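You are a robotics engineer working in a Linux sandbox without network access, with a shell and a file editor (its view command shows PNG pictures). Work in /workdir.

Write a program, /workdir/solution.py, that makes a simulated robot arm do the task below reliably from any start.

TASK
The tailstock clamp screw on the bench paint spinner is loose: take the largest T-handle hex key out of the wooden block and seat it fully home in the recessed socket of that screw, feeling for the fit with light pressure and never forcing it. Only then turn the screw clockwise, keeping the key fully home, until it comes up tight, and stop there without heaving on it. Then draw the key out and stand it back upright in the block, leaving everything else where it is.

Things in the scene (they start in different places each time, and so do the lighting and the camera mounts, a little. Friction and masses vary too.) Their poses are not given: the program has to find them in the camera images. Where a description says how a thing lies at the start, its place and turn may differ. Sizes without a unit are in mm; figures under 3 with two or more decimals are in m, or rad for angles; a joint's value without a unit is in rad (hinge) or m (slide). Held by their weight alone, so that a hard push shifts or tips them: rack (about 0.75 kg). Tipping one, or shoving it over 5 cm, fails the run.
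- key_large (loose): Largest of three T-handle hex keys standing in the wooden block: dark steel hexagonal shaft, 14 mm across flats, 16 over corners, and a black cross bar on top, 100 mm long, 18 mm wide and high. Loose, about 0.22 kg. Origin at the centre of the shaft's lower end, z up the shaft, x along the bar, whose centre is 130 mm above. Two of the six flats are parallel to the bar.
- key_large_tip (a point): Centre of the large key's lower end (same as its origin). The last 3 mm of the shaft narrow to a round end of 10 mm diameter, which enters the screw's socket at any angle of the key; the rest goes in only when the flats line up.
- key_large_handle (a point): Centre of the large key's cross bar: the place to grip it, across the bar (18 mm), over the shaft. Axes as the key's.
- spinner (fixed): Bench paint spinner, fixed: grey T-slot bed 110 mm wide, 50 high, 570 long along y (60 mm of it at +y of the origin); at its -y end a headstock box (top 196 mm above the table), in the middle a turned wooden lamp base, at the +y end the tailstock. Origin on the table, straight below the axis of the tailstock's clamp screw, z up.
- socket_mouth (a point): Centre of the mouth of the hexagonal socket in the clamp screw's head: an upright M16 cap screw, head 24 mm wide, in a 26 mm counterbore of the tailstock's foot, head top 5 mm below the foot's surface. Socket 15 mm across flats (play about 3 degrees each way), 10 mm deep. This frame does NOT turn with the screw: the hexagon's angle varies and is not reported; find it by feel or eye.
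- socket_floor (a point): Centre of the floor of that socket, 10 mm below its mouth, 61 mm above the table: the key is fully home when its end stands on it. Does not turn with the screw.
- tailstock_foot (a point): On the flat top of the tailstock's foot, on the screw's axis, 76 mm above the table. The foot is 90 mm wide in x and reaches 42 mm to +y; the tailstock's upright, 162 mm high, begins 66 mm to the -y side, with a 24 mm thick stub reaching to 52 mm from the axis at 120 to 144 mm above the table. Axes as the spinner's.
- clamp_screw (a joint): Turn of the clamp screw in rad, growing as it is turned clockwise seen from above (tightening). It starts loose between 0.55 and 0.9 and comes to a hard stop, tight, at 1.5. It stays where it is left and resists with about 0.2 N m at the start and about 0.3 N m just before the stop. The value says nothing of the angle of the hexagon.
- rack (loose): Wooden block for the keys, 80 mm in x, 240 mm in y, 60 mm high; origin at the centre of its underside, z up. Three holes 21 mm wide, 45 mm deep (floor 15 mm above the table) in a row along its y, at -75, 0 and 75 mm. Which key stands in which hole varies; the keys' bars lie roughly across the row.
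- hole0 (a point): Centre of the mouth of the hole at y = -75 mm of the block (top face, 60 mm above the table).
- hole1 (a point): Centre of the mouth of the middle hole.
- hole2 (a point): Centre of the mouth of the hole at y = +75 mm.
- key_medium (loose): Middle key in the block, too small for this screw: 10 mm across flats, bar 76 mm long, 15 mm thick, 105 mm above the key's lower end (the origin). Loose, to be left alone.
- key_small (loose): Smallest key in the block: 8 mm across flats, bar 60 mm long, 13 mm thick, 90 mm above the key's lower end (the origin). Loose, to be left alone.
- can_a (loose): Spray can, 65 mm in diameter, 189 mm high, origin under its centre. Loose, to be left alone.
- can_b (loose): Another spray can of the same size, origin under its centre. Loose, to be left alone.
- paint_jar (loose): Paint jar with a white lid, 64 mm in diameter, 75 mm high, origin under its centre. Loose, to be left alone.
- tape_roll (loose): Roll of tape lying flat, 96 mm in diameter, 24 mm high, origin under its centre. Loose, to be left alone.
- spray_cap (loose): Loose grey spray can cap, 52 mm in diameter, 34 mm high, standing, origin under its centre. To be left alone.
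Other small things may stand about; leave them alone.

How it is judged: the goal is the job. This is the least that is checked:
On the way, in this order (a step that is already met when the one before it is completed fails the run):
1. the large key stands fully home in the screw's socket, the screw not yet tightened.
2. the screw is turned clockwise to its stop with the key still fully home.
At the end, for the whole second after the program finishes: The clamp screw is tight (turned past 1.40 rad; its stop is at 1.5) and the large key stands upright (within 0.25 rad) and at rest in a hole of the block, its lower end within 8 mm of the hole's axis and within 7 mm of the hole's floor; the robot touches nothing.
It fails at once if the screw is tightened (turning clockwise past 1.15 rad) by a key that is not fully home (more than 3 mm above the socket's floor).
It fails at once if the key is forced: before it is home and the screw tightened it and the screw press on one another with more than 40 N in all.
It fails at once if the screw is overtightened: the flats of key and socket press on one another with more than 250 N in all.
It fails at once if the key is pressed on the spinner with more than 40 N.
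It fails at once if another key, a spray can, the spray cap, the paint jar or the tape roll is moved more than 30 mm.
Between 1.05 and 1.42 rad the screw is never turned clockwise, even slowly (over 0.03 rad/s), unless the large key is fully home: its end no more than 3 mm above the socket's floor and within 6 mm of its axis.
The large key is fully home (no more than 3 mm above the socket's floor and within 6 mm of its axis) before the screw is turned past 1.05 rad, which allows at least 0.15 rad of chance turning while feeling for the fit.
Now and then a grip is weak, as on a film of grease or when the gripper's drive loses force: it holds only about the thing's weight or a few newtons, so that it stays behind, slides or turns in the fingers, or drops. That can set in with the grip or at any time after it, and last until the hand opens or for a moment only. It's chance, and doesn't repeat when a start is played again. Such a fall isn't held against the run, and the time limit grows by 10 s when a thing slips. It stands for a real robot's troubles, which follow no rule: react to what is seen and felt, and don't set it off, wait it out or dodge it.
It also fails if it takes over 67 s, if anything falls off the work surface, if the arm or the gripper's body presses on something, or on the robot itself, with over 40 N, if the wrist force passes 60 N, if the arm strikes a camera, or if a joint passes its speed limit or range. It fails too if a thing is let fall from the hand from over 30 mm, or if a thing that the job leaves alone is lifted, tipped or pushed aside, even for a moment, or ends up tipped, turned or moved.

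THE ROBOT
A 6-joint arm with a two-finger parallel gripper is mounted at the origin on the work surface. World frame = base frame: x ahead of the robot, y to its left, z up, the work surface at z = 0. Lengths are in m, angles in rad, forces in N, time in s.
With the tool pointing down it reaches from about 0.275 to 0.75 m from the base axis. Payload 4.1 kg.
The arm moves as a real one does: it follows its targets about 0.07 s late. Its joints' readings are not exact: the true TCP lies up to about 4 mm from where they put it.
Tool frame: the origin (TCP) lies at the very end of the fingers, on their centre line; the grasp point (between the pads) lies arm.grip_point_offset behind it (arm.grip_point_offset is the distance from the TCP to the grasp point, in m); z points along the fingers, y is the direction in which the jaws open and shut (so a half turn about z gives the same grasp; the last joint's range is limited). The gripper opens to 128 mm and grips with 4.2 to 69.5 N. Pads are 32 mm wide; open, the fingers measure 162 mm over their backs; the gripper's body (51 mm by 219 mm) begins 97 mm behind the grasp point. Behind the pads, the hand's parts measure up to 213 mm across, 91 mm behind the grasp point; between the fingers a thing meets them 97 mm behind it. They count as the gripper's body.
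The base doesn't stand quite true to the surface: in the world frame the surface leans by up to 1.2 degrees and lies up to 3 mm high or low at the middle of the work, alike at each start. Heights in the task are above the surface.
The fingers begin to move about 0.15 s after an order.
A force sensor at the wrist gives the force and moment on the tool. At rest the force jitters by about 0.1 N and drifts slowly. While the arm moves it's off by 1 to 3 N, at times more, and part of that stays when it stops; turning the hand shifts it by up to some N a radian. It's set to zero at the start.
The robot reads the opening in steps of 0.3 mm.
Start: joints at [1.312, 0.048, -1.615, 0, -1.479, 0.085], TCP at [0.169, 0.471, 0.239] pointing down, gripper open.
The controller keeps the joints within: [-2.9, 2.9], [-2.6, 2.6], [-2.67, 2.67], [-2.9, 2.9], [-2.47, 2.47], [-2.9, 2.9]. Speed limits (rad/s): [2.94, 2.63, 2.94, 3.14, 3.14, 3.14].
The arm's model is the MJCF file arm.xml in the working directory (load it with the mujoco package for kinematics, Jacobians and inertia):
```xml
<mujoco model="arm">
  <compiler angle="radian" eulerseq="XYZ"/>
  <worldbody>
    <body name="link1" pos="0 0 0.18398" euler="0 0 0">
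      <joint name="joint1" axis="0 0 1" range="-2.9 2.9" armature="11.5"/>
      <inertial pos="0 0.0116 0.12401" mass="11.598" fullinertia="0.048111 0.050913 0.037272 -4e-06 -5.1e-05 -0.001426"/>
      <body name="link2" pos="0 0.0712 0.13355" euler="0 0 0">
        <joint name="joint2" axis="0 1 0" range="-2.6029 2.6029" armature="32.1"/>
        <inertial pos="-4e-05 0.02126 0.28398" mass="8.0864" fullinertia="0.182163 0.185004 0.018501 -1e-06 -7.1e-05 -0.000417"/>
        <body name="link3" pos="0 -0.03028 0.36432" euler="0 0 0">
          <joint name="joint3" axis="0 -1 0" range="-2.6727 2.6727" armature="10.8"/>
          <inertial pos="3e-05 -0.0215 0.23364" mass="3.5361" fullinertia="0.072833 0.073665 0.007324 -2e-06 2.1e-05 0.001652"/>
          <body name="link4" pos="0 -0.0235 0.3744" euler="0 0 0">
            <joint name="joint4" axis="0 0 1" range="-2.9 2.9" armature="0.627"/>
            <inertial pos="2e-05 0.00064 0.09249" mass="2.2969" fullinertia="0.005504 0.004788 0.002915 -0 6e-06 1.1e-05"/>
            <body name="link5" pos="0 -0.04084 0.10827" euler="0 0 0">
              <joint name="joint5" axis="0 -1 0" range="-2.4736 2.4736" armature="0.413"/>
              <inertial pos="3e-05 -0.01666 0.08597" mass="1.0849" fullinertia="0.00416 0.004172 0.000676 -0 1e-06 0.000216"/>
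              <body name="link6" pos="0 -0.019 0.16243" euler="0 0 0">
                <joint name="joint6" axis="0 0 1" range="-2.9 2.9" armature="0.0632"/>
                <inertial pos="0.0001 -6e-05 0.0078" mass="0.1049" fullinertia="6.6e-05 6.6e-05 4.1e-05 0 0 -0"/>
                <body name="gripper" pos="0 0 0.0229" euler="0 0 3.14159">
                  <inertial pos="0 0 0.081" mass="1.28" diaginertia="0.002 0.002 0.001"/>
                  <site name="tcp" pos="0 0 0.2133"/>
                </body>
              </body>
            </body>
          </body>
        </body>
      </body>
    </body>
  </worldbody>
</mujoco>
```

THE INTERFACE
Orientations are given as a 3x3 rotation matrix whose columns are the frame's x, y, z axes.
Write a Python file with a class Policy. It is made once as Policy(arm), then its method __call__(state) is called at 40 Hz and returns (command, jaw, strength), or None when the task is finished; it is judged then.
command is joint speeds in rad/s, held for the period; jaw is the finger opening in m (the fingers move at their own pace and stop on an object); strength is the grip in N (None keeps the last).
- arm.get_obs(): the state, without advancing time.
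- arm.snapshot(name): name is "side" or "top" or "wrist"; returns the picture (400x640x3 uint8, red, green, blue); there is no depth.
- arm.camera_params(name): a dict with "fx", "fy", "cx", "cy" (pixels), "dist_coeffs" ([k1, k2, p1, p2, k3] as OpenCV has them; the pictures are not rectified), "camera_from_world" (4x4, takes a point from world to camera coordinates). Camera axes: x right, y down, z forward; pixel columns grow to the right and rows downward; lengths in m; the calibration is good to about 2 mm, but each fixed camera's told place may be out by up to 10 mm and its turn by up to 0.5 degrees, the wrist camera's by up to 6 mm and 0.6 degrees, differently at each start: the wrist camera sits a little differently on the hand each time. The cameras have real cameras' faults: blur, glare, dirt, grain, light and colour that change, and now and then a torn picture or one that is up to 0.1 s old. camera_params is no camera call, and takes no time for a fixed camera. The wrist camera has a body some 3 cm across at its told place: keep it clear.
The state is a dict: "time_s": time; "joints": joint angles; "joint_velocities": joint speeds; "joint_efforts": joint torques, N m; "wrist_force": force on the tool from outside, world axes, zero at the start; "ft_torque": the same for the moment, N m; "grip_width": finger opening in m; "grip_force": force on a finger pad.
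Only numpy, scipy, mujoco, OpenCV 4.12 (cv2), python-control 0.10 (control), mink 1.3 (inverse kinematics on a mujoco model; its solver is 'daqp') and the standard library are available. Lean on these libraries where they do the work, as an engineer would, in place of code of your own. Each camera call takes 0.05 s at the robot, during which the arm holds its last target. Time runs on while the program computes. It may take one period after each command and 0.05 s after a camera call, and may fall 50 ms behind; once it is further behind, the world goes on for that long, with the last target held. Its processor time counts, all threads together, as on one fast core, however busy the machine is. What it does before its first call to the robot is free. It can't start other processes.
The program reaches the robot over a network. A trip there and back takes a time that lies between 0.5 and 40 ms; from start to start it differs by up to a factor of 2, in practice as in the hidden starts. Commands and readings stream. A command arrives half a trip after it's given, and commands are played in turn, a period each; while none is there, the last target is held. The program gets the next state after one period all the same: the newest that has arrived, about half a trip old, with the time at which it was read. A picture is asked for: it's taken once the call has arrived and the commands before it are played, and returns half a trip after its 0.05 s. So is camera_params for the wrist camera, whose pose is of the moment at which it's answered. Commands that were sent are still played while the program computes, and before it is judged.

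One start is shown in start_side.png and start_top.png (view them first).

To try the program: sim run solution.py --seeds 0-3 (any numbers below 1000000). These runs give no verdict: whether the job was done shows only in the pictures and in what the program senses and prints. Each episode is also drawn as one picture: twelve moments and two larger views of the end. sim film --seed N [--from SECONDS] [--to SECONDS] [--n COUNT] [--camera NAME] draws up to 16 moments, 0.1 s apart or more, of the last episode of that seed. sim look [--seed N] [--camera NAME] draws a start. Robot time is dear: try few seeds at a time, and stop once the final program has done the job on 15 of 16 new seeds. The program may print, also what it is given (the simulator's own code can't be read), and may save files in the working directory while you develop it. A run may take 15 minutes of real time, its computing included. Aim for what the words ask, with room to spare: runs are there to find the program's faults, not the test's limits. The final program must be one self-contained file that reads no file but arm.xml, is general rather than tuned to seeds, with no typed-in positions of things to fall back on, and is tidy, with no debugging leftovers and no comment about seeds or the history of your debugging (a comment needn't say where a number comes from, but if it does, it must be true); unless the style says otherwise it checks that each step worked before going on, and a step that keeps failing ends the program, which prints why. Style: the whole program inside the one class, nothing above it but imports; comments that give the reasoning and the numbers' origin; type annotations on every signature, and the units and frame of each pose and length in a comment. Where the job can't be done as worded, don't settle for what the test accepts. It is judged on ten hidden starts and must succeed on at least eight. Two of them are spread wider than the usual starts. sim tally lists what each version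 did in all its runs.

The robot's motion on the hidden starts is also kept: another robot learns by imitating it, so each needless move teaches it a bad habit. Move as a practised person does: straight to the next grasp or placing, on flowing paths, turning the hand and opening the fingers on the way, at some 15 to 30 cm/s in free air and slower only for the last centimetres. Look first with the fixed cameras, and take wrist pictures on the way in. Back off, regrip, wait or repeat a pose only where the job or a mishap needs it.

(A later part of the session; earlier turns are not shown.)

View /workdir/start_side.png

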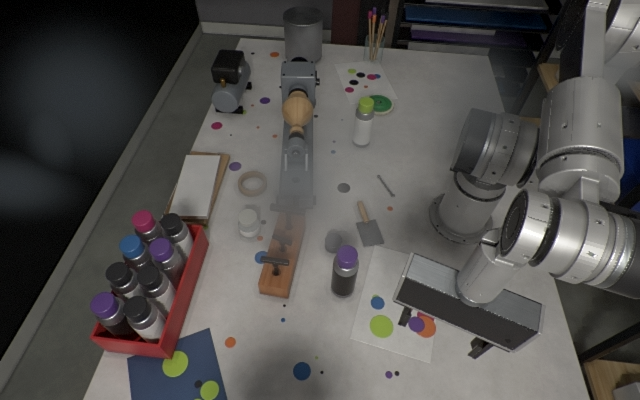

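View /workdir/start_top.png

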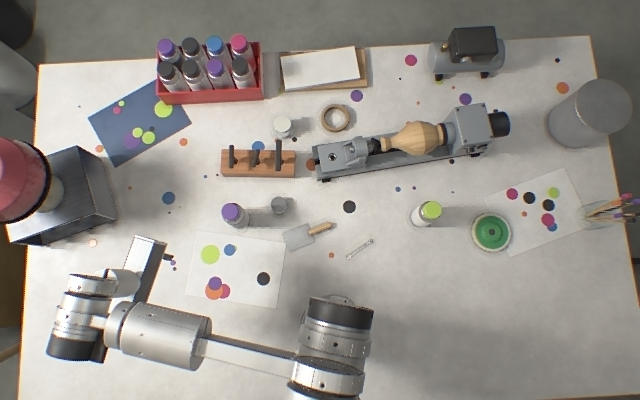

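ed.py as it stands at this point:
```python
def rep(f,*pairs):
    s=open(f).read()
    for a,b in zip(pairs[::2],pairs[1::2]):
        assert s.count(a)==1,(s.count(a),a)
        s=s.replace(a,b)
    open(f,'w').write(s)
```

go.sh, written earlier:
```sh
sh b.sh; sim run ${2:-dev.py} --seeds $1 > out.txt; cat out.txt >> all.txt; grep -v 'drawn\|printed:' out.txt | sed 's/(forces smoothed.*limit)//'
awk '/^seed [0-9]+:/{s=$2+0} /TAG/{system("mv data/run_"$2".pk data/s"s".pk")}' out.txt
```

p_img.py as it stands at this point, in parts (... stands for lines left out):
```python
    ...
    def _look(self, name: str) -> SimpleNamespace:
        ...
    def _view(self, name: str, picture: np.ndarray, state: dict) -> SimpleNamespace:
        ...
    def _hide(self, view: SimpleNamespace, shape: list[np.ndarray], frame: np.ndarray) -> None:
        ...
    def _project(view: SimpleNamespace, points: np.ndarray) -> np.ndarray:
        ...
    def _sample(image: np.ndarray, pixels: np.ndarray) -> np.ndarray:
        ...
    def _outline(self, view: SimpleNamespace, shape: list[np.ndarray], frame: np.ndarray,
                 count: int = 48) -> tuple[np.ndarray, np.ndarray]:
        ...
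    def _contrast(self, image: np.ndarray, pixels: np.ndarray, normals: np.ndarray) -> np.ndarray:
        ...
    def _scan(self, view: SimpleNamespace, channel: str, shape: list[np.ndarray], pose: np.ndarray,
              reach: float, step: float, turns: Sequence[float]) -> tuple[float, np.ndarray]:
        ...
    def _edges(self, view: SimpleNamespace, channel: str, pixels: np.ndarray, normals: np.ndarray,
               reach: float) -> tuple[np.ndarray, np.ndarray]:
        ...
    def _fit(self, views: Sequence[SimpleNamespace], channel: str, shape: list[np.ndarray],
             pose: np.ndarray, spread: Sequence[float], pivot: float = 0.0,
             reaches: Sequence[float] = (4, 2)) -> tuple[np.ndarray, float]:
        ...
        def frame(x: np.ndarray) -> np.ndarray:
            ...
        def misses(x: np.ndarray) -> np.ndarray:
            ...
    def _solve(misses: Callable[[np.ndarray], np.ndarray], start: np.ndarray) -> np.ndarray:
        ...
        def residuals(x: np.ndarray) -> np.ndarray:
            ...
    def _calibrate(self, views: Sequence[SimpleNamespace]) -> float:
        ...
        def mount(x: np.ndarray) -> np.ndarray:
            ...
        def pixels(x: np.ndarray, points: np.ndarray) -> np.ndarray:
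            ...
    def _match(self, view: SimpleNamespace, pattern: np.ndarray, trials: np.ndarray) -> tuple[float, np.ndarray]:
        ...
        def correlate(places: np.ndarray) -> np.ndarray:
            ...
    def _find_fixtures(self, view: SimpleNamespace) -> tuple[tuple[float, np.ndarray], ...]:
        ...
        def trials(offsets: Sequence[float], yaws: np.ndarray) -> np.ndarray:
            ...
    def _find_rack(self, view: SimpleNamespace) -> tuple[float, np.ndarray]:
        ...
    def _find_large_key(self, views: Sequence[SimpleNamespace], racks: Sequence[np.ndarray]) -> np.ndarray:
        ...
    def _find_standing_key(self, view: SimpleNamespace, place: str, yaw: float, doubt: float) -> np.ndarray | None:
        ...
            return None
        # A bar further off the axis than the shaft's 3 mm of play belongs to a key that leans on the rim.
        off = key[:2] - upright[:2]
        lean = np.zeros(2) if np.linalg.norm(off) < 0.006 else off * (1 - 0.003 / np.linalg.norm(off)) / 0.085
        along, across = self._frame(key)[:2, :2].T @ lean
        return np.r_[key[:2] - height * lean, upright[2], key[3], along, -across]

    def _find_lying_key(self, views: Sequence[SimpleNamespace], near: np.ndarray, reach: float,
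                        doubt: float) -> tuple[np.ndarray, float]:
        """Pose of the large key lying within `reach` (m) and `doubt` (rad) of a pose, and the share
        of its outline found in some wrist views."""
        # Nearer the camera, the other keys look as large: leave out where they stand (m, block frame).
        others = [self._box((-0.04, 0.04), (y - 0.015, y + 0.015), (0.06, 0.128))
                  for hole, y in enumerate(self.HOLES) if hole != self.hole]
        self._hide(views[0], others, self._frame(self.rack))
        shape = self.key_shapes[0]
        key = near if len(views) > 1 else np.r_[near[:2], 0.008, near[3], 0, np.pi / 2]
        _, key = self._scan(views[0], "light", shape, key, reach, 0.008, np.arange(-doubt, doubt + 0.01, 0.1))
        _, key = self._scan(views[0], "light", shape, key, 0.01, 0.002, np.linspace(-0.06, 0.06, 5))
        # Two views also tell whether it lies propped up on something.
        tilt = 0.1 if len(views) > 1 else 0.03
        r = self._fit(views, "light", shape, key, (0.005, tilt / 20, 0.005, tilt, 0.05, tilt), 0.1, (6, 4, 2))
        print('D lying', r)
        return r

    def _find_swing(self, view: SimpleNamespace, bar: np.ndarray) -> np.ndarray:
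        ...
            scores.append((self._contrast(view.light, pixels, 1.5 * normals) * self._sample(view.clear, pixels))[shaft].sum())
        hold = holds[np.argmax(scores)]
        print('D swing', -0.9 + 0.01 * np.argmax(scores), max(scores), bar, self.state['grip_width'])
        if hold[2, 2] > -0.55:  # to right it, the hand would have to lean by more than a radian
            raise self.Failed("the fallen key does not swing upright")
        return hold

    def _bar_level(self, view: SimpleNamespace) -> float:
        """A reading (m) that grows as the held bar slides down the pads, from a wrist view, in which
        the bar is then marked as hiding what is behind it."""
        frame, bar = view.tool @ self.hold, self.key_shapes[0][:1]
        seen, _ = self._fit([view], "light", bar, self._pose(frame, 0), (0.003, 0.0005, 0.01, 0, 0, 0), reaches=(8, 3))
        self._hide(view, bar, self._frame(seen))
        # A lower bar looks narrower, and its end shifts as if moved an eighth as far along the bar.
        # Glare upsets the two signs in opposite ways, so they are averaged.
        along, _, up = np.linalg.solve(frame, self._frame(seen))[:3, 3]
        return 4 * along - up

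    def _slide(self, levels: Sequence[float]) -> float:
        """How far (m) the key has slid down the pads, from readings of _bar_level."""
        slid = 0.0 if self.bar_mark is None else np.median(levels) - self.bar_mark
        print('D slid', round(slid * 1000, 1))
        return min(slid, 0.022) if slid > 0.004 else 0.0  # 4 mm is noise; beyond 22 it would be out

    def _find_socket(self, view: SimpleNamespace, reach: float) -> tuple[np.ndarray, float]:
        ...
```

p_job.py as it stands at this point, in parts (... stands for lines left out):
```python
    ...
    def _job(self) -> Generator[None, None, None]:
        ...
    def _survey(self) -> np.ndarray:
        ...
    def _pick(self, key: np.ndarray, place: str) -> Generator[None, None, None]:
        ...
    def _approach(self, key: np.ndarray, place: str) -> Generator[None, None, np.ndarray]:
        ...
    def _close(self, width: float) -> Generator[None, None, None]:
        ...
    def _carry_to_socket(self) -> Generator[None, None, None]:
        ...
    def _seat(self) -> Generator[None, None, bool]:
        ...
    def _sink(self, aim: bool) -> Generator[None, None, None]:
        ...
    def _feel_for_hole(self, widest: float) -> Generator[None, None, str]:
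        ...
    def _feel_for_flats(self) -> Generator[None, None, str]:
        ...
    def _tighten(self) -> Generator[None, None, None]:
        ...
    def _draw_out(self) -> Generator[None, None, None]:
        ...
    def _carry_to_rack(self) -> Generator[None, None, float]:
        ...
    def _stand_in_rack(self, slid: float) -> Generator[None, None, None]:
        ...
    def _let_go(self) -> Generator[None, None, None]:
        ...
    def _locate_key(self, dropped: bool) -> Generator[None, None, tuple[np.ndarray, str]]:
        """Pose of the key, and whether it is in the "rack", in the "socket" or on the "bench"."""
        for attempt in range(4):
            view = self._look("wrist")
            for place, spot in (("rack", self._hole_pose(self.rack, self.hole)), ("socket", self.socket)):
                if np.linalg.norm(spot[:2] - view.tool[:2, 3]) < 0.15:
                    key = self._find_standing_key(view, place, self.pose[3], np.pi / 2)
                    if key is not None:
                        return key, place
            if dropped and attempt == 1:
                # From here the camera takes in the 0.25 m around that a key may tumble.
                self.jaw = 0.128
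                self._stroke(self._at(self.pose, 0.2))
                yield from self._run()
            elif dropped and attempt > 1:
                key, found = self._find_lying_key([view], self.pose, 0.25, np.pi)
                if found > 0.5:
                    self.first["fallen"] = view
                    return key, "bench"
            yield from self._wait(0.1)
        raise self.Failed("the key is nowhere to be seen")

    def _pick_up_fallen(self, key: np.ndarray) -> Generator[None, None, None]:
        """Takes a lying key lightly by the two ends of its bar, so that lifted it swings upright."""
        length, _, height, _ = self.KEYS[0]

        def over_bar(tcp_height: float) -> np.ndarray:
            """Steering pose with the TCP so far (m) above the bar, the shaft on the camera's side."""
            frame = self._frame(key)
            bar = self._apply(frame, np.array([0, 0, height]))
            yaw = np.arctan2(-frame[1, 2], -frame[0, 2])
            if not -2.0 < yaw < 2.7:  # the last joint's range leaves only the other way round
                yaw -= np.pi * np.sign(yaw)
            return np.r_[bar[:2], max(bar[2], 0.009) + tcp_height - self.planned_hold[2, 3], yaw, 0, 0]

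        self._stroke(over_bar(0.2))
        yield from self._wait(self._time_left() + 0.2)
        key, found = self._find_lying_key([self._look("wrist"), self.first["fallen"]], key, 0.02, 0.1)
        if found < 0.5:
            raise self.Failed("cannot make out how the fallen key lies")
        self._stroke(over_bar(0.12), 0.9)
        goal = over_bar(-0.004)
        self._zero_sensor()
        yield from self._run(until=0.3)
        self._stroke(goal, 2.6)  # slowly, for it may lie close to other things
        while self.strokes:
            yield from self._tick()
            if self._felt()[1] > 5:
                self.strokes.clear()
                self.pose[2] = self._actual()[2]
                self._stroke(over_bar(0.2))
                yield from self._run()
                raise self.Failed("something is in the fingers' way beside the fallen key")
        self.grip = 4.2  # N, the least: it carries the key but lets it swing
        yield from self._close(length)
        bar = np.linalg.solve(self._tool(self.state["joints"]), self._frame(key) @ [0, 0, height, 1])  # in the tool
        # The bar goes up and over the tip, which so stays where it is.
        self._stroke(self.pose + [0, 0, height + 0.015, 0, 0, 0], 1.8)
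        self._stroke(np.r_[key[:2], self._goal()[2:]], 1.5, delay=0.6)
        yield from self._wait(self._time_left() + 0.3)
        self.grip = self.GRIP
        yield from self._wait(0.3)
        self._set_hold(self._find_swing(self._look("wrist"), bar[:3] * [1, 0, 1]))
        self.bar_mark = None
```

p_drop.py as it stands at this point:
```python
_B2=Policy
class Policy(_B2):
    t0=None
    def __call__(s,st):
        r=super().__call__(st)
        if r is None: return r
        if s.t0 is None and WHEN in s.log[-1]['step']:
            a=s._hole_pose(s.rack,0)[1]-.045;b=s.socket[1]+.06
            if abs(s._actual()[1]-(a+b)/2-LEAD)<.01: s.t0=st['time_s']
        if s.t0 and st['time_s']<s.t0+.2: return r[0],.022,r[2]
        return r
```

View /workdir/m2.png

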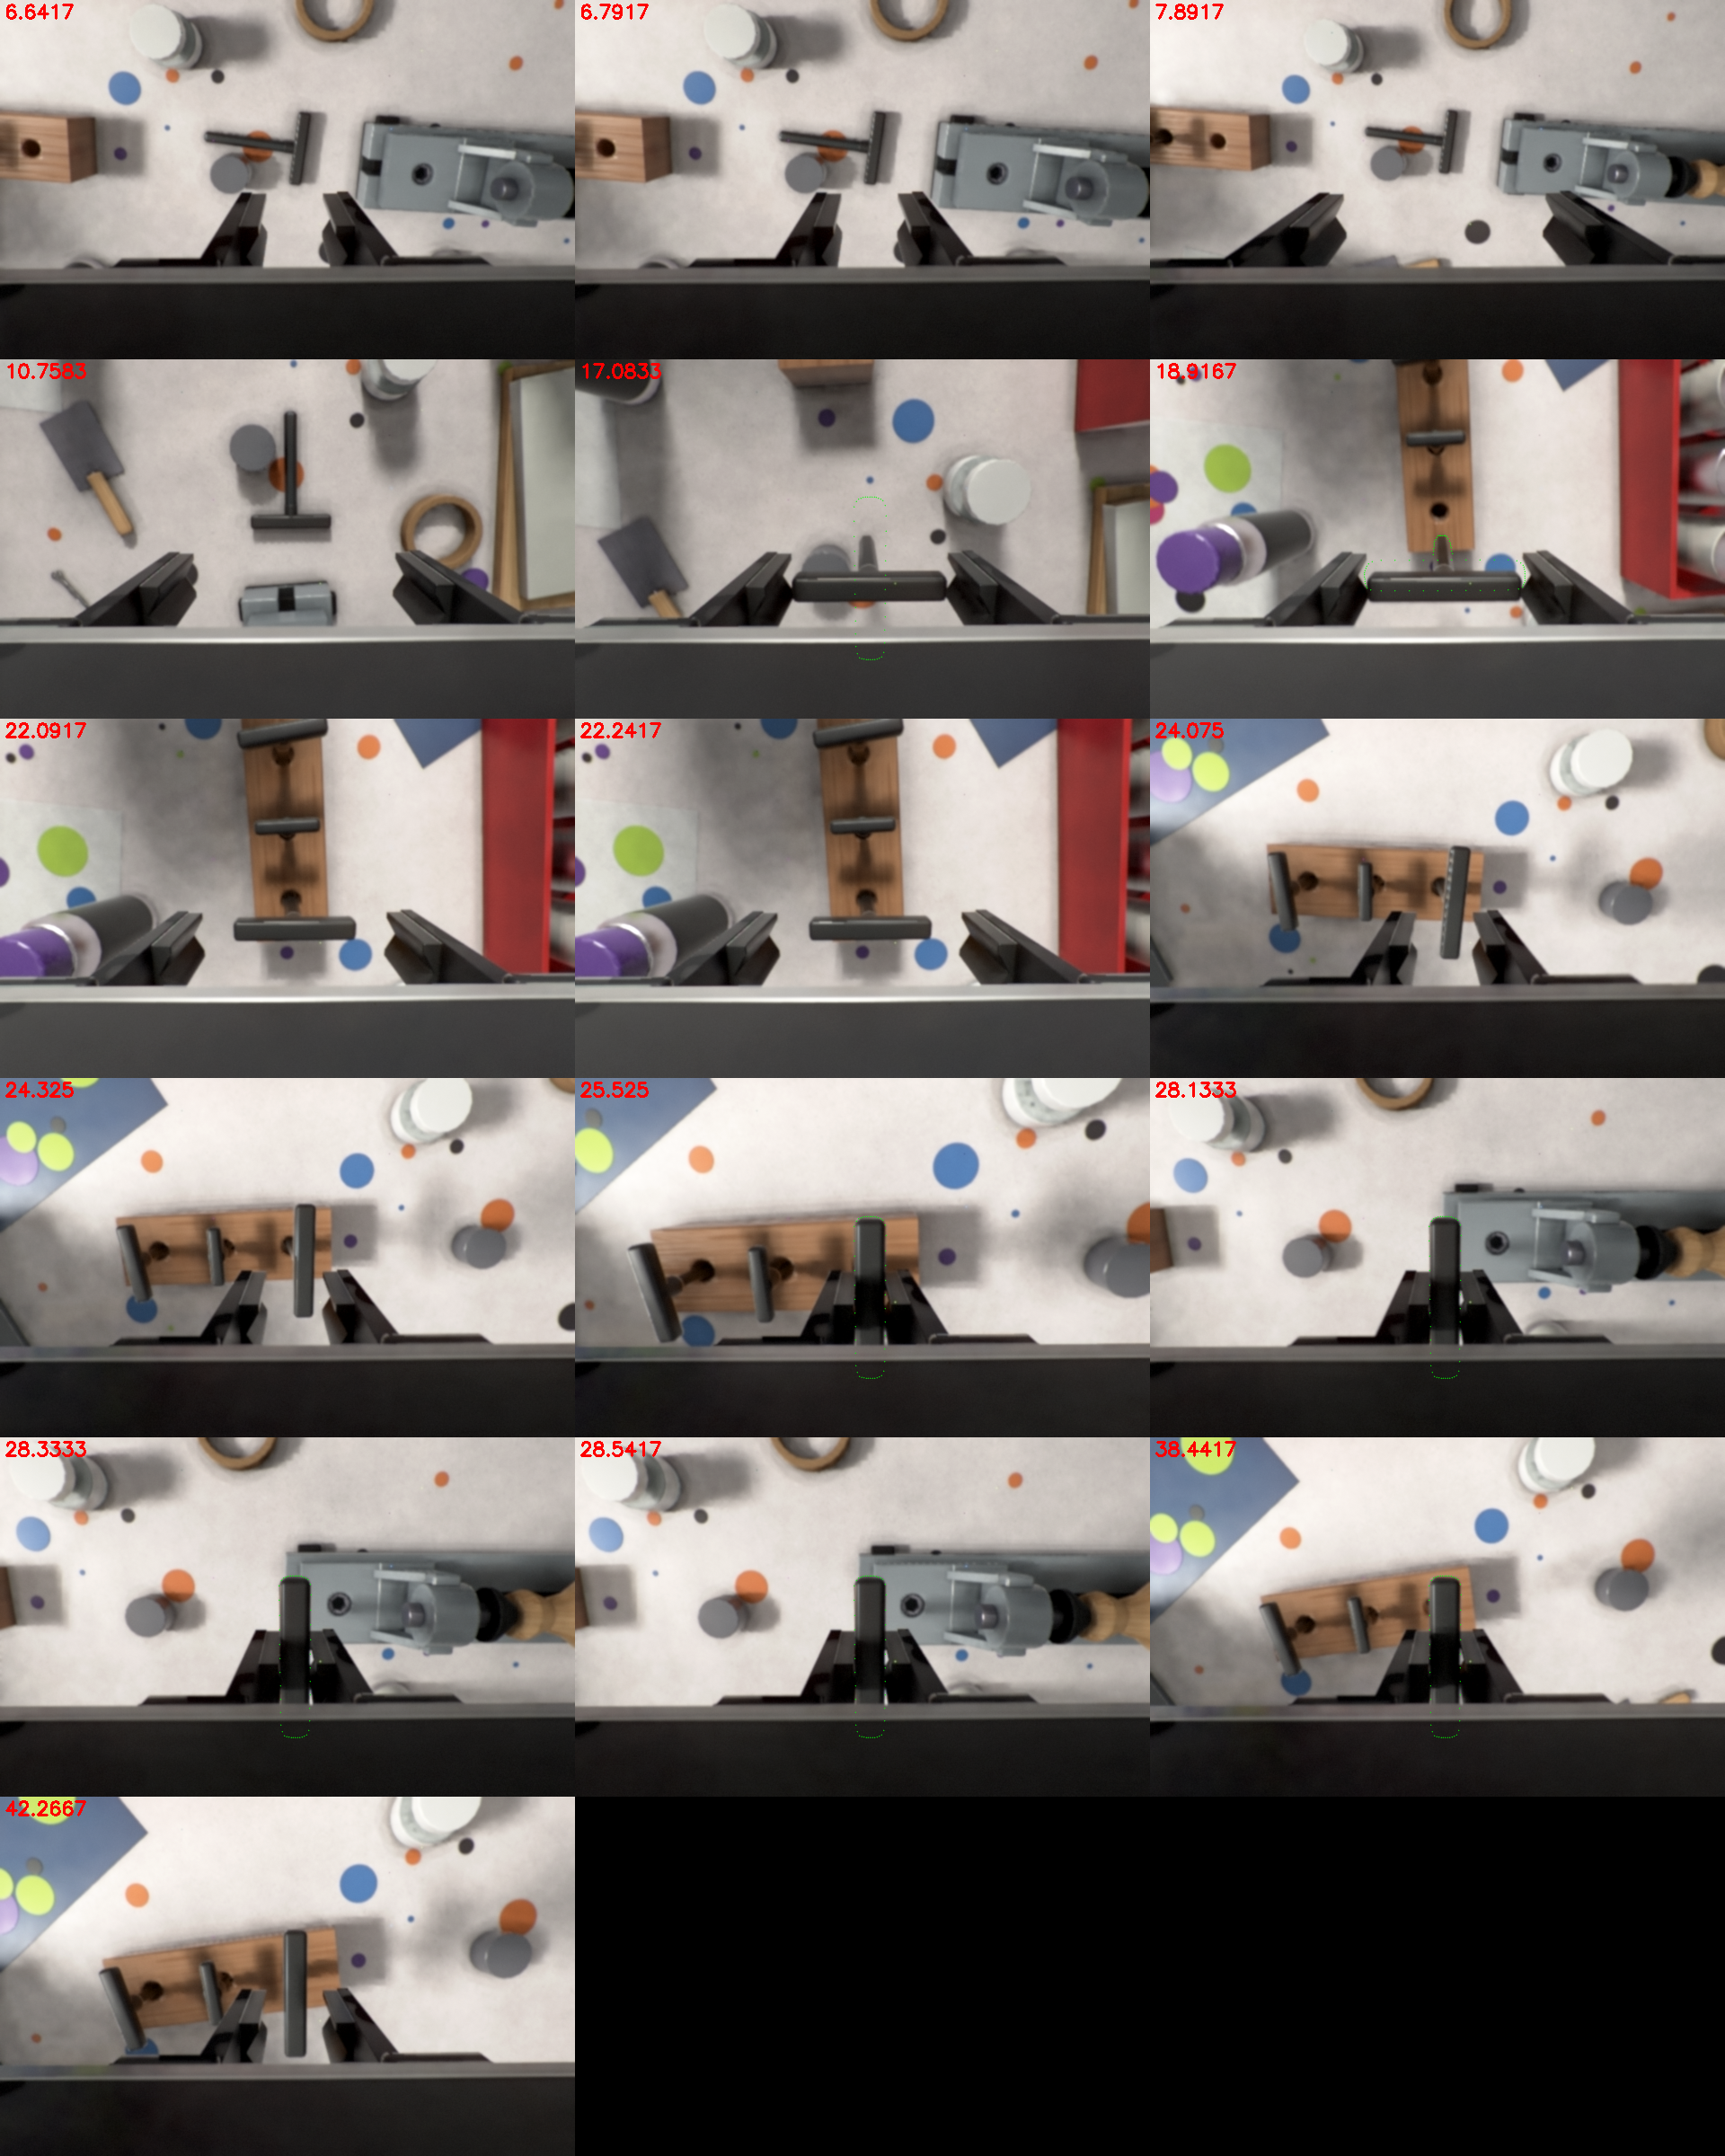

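```bash
cd /workdir; python - <<'E'
from ed import rep
s=open('p_img.py').read()
def sub(a,b,new):
    global s
    i=s.index("    def "+a+"(");j=s.index("    def "+b+"(") if b else len(s)
    s=s[:i]+new+s[j:]
sub('_find_lying_key','_bar_level','''    def _find_fallen_key(self, view: SimpleNamespace) -> np.ndarray | None:
        """Pose of the large key, if a wrist view shows it lying within 0.25 m of the hand."""
        # Nearer the camera, the other keys look as large: leave out where they stand (m, block frame).
        others = [self._box((-0.04, 0.04), (y - 0.015, y + 0.015), (0.09, 0.128))
                  for hole, y in enumerate(self.HOLES) if hole != self.hole]
        self._hide(view, others, self._frame(self.rack))
        best, most = None, 0.5
        # Height of the tip (m) and rise of the shaft (rad): flat on the bench, then with its bar,
        # its tip or all of it on the block or the spinner's bed.
        for height, rise in ((0.008, 0.0), (0.008, 0.5), (0.075, -0.5), (0.075, 0.0)):
            start = np.r_[self.pose[:2], height, 0, 0, np.pi / 2 - rise]
            _, key = self._scan(view, "light", self.key_shapes[0], start, 0.25, 0.008, np.arange(-np.pi, np.pi, 0.12))
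            key, found = self._fit_fallen_key([view], key)
            if found > most:
                best, most = key, found
            if found > 0.8:
                break
        return best

    def _fit_fallen_key(self, views: Sequence[SimpleNamespace], key: np.ndarray) -> tuple[np.ndarray, float]:
        """Refines the pose of the lying key; also returns the share of its outline found."""
        _, key = self._scan(views[0], "light", self.key_shapes[0], key, 0.008, 0.002, np.linspace(-0.06, 0.06, 5))
        r = self._fit(views, "light", self.key_shapes[0], key, (0.006, 0.01, 0.006, 0.15, 0.05, 0.15), 0.1, (8, 5, 3, 2))
        print('D lying', r)
        return r

    def _find_hanging_key(self, view: SimpleNamespace) -> np.ndarray:
        """Frame (m) in the tool of the key as it hangs by its bar's ends, from a wrist view."""
        shape, height = self.key_shapes[0], self.KEYS[0][2]
        best, hold = -np.inf, self.hold
        # Tried: the bar's centre in tool x and z (m), and the swing towards the camera (rad).
        for x, z, swing in product((-0.005, 0, 0.005), (-0.005, 0.001), np.arange(-0.4, 1.6, 0.04)):
            trial = self._frame([x, 0, z, 0, swing, 0]) @ self._frame([0, 0, height, np.pi / 2, 0, np.pi])
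            points, normals = self._outline(view, shape, view.tool @ trial)
            pixels = self._project(view, self._apply(view.tool @ trial, points))
            score = self._contrast(view.light, pixels, 4 * normals) @ self._sample(view.clear, pixels)
            if score > best:
                best, hold = score, trial
        key, found = self._fit([view], "light", shape, self._pose(view.tool @ hold, 0),
                               (0.001, 0.003, 0.003, 0.03, 0.02, 0.05), height, (6, 4, 2))
        hold = np.linalg.solve(view.tool, self._frame(key))
        print('D swing', found, self._pose(hold, 0), hold @ [0, 0, height, 1], self.state['grip_width'])
        if found < 0.4 or hold[2, 2] > -0.55:  # to right it, the hand would lean by more than a radian
            raise self.Failed("the fallen key does not swing upright")
        return hold

''')
open('p_img.py','w').write(s)
rep('p_job.py','''                key, found = self._find_lying_key([view], self.pose, 0.25, np.pi)
                if found > 0.5:
''','''                key = self._find_fallen_key(view)
                if key is not None:
''','self._find_lying_key([self._look("wrist"), self.first["fallen"]], key, 0.02, 0.1)','self._fit_fallen_key([self.first["fallen"], self._look("wrist")], key)',
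'''        self._stroke(over_bar(0.12), 0.9)
        goal = over_bar(-0.004)
        self._zero_sensor()
        yield from self._run(until=0.3)
        self._stroke(goal, 2.6)  # slowly, for it may lie close to other things
        while self.strokes:
            yield from self._tick()
            if self._felt()[1] > 5:
                self.strokes.clear()
                self.pose[2] = self._actual()[2]
                self._stroke(over_bar(0.2))
                yield from self._run()
                raise self.Failed("something is in the fingers' way beside the fallen key")
        self.grip = 4.2  # N, the least: it carries the key but lets it swing
''','''        goal = over_bar(-0.007)  # the fingers end 2 mm above what the bar lies on
        # Below 90 mm the fingers may meet block, spinner or jar, so from there they feel their way.
        self._stroke(self._at(goal, max(0.09 - self.planned_hold[2, 3], goal[2] + 0.025)))
        yield from self._wait(self._time_left() + 0.2)
        self._zero_sensor()
        while (gap := self.pose[2] - goal[2]) > 0 and self._felt()[1] < 3:
            yield from self._feel_on(np.zeros(2), np.zeros(2), -min(0.022, 0.006 + 2 * gap))
        if gap > 0.004:
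            self._stroke(over_bar(0.2))
            yield from self._run()
            raise self.Failed("something is in the fingers' way beside the fallen key")
        self.grip = 6.0  # N: enough to carry the key, little enough to let it swing
''','''        bar = np.linalg.solve(self._tool(self.state["joints"]), self._frame(key) @ [0, 0, height, 1])  # in the tool
''','',"self._stroke(self.pose + [0, 0, height + 0.015, 0, 0, 0], 1.8)","self._stroke(self._at(self.pose, key[2] + height + 0.012 - self.planned_hold[2, 3]), 1.8)",
'self._find_swing(self._look("wrist"), bar[:3] * [1, 0, 1])','self._find_hanging_key(self._look("wrist"))')
rep('p_drop.py',"        if s.t0 and st","""        if s.t0 and '_pick' in s.log[-1]['step']: return super().__call__(dict(st,time_s=99))
        if s.t0 and st""")
E
sh go.sh 3,5,6 drop1.py | grep -v 'survey\|D key\|TAG\|D hold'; cp out.txt o1.txt; sh go.sh 7,8 drop2.py | grep -v 'survey\|D key\|TAG\|D hold\|D sock'; python -c "
import cv2,re,numpy as np
F=re.findall(r'/workdir/pics.*png',open('o1.txt').read()+open('out.txt').read());V=[cv2.resize(cv2.imread(f)[675:],(960,360)) for f in F];V.append(V[0]*0);cv2.imwrite('m.png',np.vstack([np.hstack(V[i:i+2]) for i in (0,2,4)]))"
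```

View /workdir/m.png

```text
seed 3: ran (25.68 s, 0.94 s of it while the program computed)
  peaks : {'wrist_N': 11.5, 'joint_speed': 0.48}
    Mishap at 5.4 s: the key has left the fingers
    D lying (array([ 0.448 ,  0.0449, -0.0032,  0.0598,  0.0028,  1.4781]), 0.967741935483871)
    D lying (array([0.4492, 0.0451, 0.0017, 0.0524, 0.0069, 1.5001]), 0.8951612903225806)
    D swing 0.987012987012987 [ 0.081  -0.0004  0.093   1.5682  0.0007 -2.4498] [-0.0019 -0.0003 -0.0071  1.    ] 0.099648
    D slid 0.0
    D down 23.2 [0.6289 0.6565 3.8192]
seed 5: ran (25.04 s, 0.93 s of it while the program computed)
  peaks : {'wrist_N': 11.88, 'joint_speed': 0.48}
    Mishap at 5.8 s: the key has left the fingers
    D lying (array([0.5637, 0.1486, 0.0261, 0.379 , 0.0032, 1.5105]), 0.9349593495934959)
    D lying (array([0.5642, 0.1481, 0.028 , 0.379 , 0.0313, 1.4956]), 0.9271255060728745)
    D swing 0.9733333333333334 [ 0.0413 -0.0005  0.116   1.5706 -0.0015 -2.7815] [-0.0045 -0.0003 -0.0056  1.    ] 0.099302
    D slid 0.0
    D down 22.55 [0.4315 0.3551 5.5401]
seed 6: ran (67.33 s, 7.42 s of it while the program computed)
  peaks : {'wrist_N': 18.39, 'joint_speed': 0.46}
    Mishap at 5.5 s: the key has left the fingers
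    D lying (array([ 0.4765,  0.1417,  0.0082, -0.2155, -0.062 ,  1.5264]), 0.6774193548387096)
    D lying (array([ 0.4776,  0.137 ,  0.022 , -0.2474,  0.342 ,  1.1783]), 0.5163934426229508)
    D lying (array([ 0.4841,  0.128 ,  0.0837, -0.2432,  0.0672,  2.0209]), 0.6693548387096774)
    D lying (array([ 0.4983,  0.1433,  0.0707, -0.2549,  0.0985,  1.5381]), 0.49193548387096775)
    D lying (array([ 0.4758,  0.1415,  0.0058, -0.2198,  0.0037,  1.5418]), 0.7217741935483871)
    Mishap at 19.1 s: the key has left the fingers
    D lying (array([ 0.475 ,  0.1418, -0.0003, -0.1961, -0.1198,  1.4219]), 0.8145161290322581)
    D lying (array([ 0.4755,  0.1415, -0.0008, -0.1688, -0.2772,  1.3624]), 0.7862903225806451)
    Mishap at 29.8 s: the key has left the fingers
    D lying (array([ 0.4743,  0.1418, -0.0007, -0.1887, -0.1589,  1.4031]), 0.75)
    D lying (array([ 0.473 ,  0.1401,  0.0075, -0.3115,  0.3174,  1.1796]), 0.6747967479674797)
    D lying (array([ 0.472 ,  0.1376,  0.0681, -0.2271, -0.0836,  1.8919]), 0.6935483870967742)
    D lying (array([ 0.4761,  0.1529,  0.0626, -0.1267, -0.5383,  1.4008]), 0.7096774193548387)
    D lying (array([ 0.4751,  0.1414, -0.0008, -0.1621, -0.3121,  1.36  ]), 0.842741935483871)
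    Mishap at 41.9 s: the key has left the fingers
    D lying (array([ 0.4748,  0.1416, -0.0038, -0.2336,  0.1284,  1.4178]), 0.8145161290322581)
    D lying (array([ 0.4748,  0.1419, -0.0017, -0.2374,  0.1555,  1.4071]), 0.7943548387096774)
    Mishap at 53.0 s: the key has left the fingers
    D lying (array([ 0.4749,  0.1414, -0.0037, -0.2386,  0.1459,  1.4087]), 0.7580645161290323)
    D lying (array([ 0.4737,  0.1401,  0.0035, -0.2573,  0.1844,  1.1718]), 0.6422764227642277)
    D lying (array([ 0.4729,  0.1382,  0.0602, -0.2158, -0.0395,  1.8703]), 0.7338709677419355)
    D lying (array([ 0.4751,  0.154 ,  0.0697, -0.1636, -0.3294,  1.5268]), 0.532258064516129)
    D lying (array([ 0.4749,  0.1419, -0.0009, -0.2309,  0.1335,  1.4348]), 0.7943548387096774)
    Mishap at 65.7 s: the key has left the fingers
3 run
seed 7: stopped at 20.39 s: the force at the wrist passed 60 N (20.39 s, 0.74 s of it while the program computed)
  peaks : {'wrist_N': 67.26, 'joint_speed': 0.4}
    D slid 0.9
    D rest 10.0667 dropped [ 0.7528 -0.531  61.0886] 0.0
    D home 10.7167 [ 0.6873 -0.5022 61.1573] -0.151 0.04
    D tight 12.6417 0.7235134711012894 0.3735451426196478 0.25951285470371266
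    Mishap at 15.0 s: the key has left the fingers
    D lying (array([ 0.5881,  0.0044,  0.0102, -3.041 , -0.0943,  1.5447]), 0.8790322580645161)
    D lying (array([ 0.5883,  0.0045,  0.0057, -3.0911,  0.2898,  1.4029]), 0.8669354838709677)
seed 8: ran (29.26 s, 2.51 s of it while the program computed)
  peaks : {'wrist_N': 27.55, 'joint_speed': 0.52}
    D slid 0.3
    D rest 8.8417 dropped [-0.0146 -0.0109 70.3797] -0.0
    D rest 10.7667 dropped [-0.9675 -0.515  60.941 ] -0.0
    D home 11.1667 [-1.2258 -0.4094 60.9809] -0.083 0.81
    D tight 14.0667 0.9651816546669891 0.36257753870728177 0.245902856636567
    Mishap at 16.7 s: the key has left the fingers
    D lying (array([ 0.4995,  0.0428,  0.0057,  2.862 , -0.0418,  1.4932]), 0.7235772357723578)
    D lying (array([0.5074, 0.0515, 0.0385, 2.8573, 0.1129, 1.1758]), 0.5702479338842975)
    D lying (array([ 0.5124,  0.0561,  0.0731,  2.8625, -0.1401,  2.07  ]), 0.7154471544715447)
    D lying (array([0.5133, 0.0472, 0.0638, 2.8539, 0.2644, 1.2195]), 0.6475409836065574)
    D lying (array([ 0.5002,  0.0422,  0.0057,  2.8667, -0.03  ,  1.4909]), 0.7773279352226721)
    Stopped: something is in the fingers' way beside the fallen key
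2 run
```

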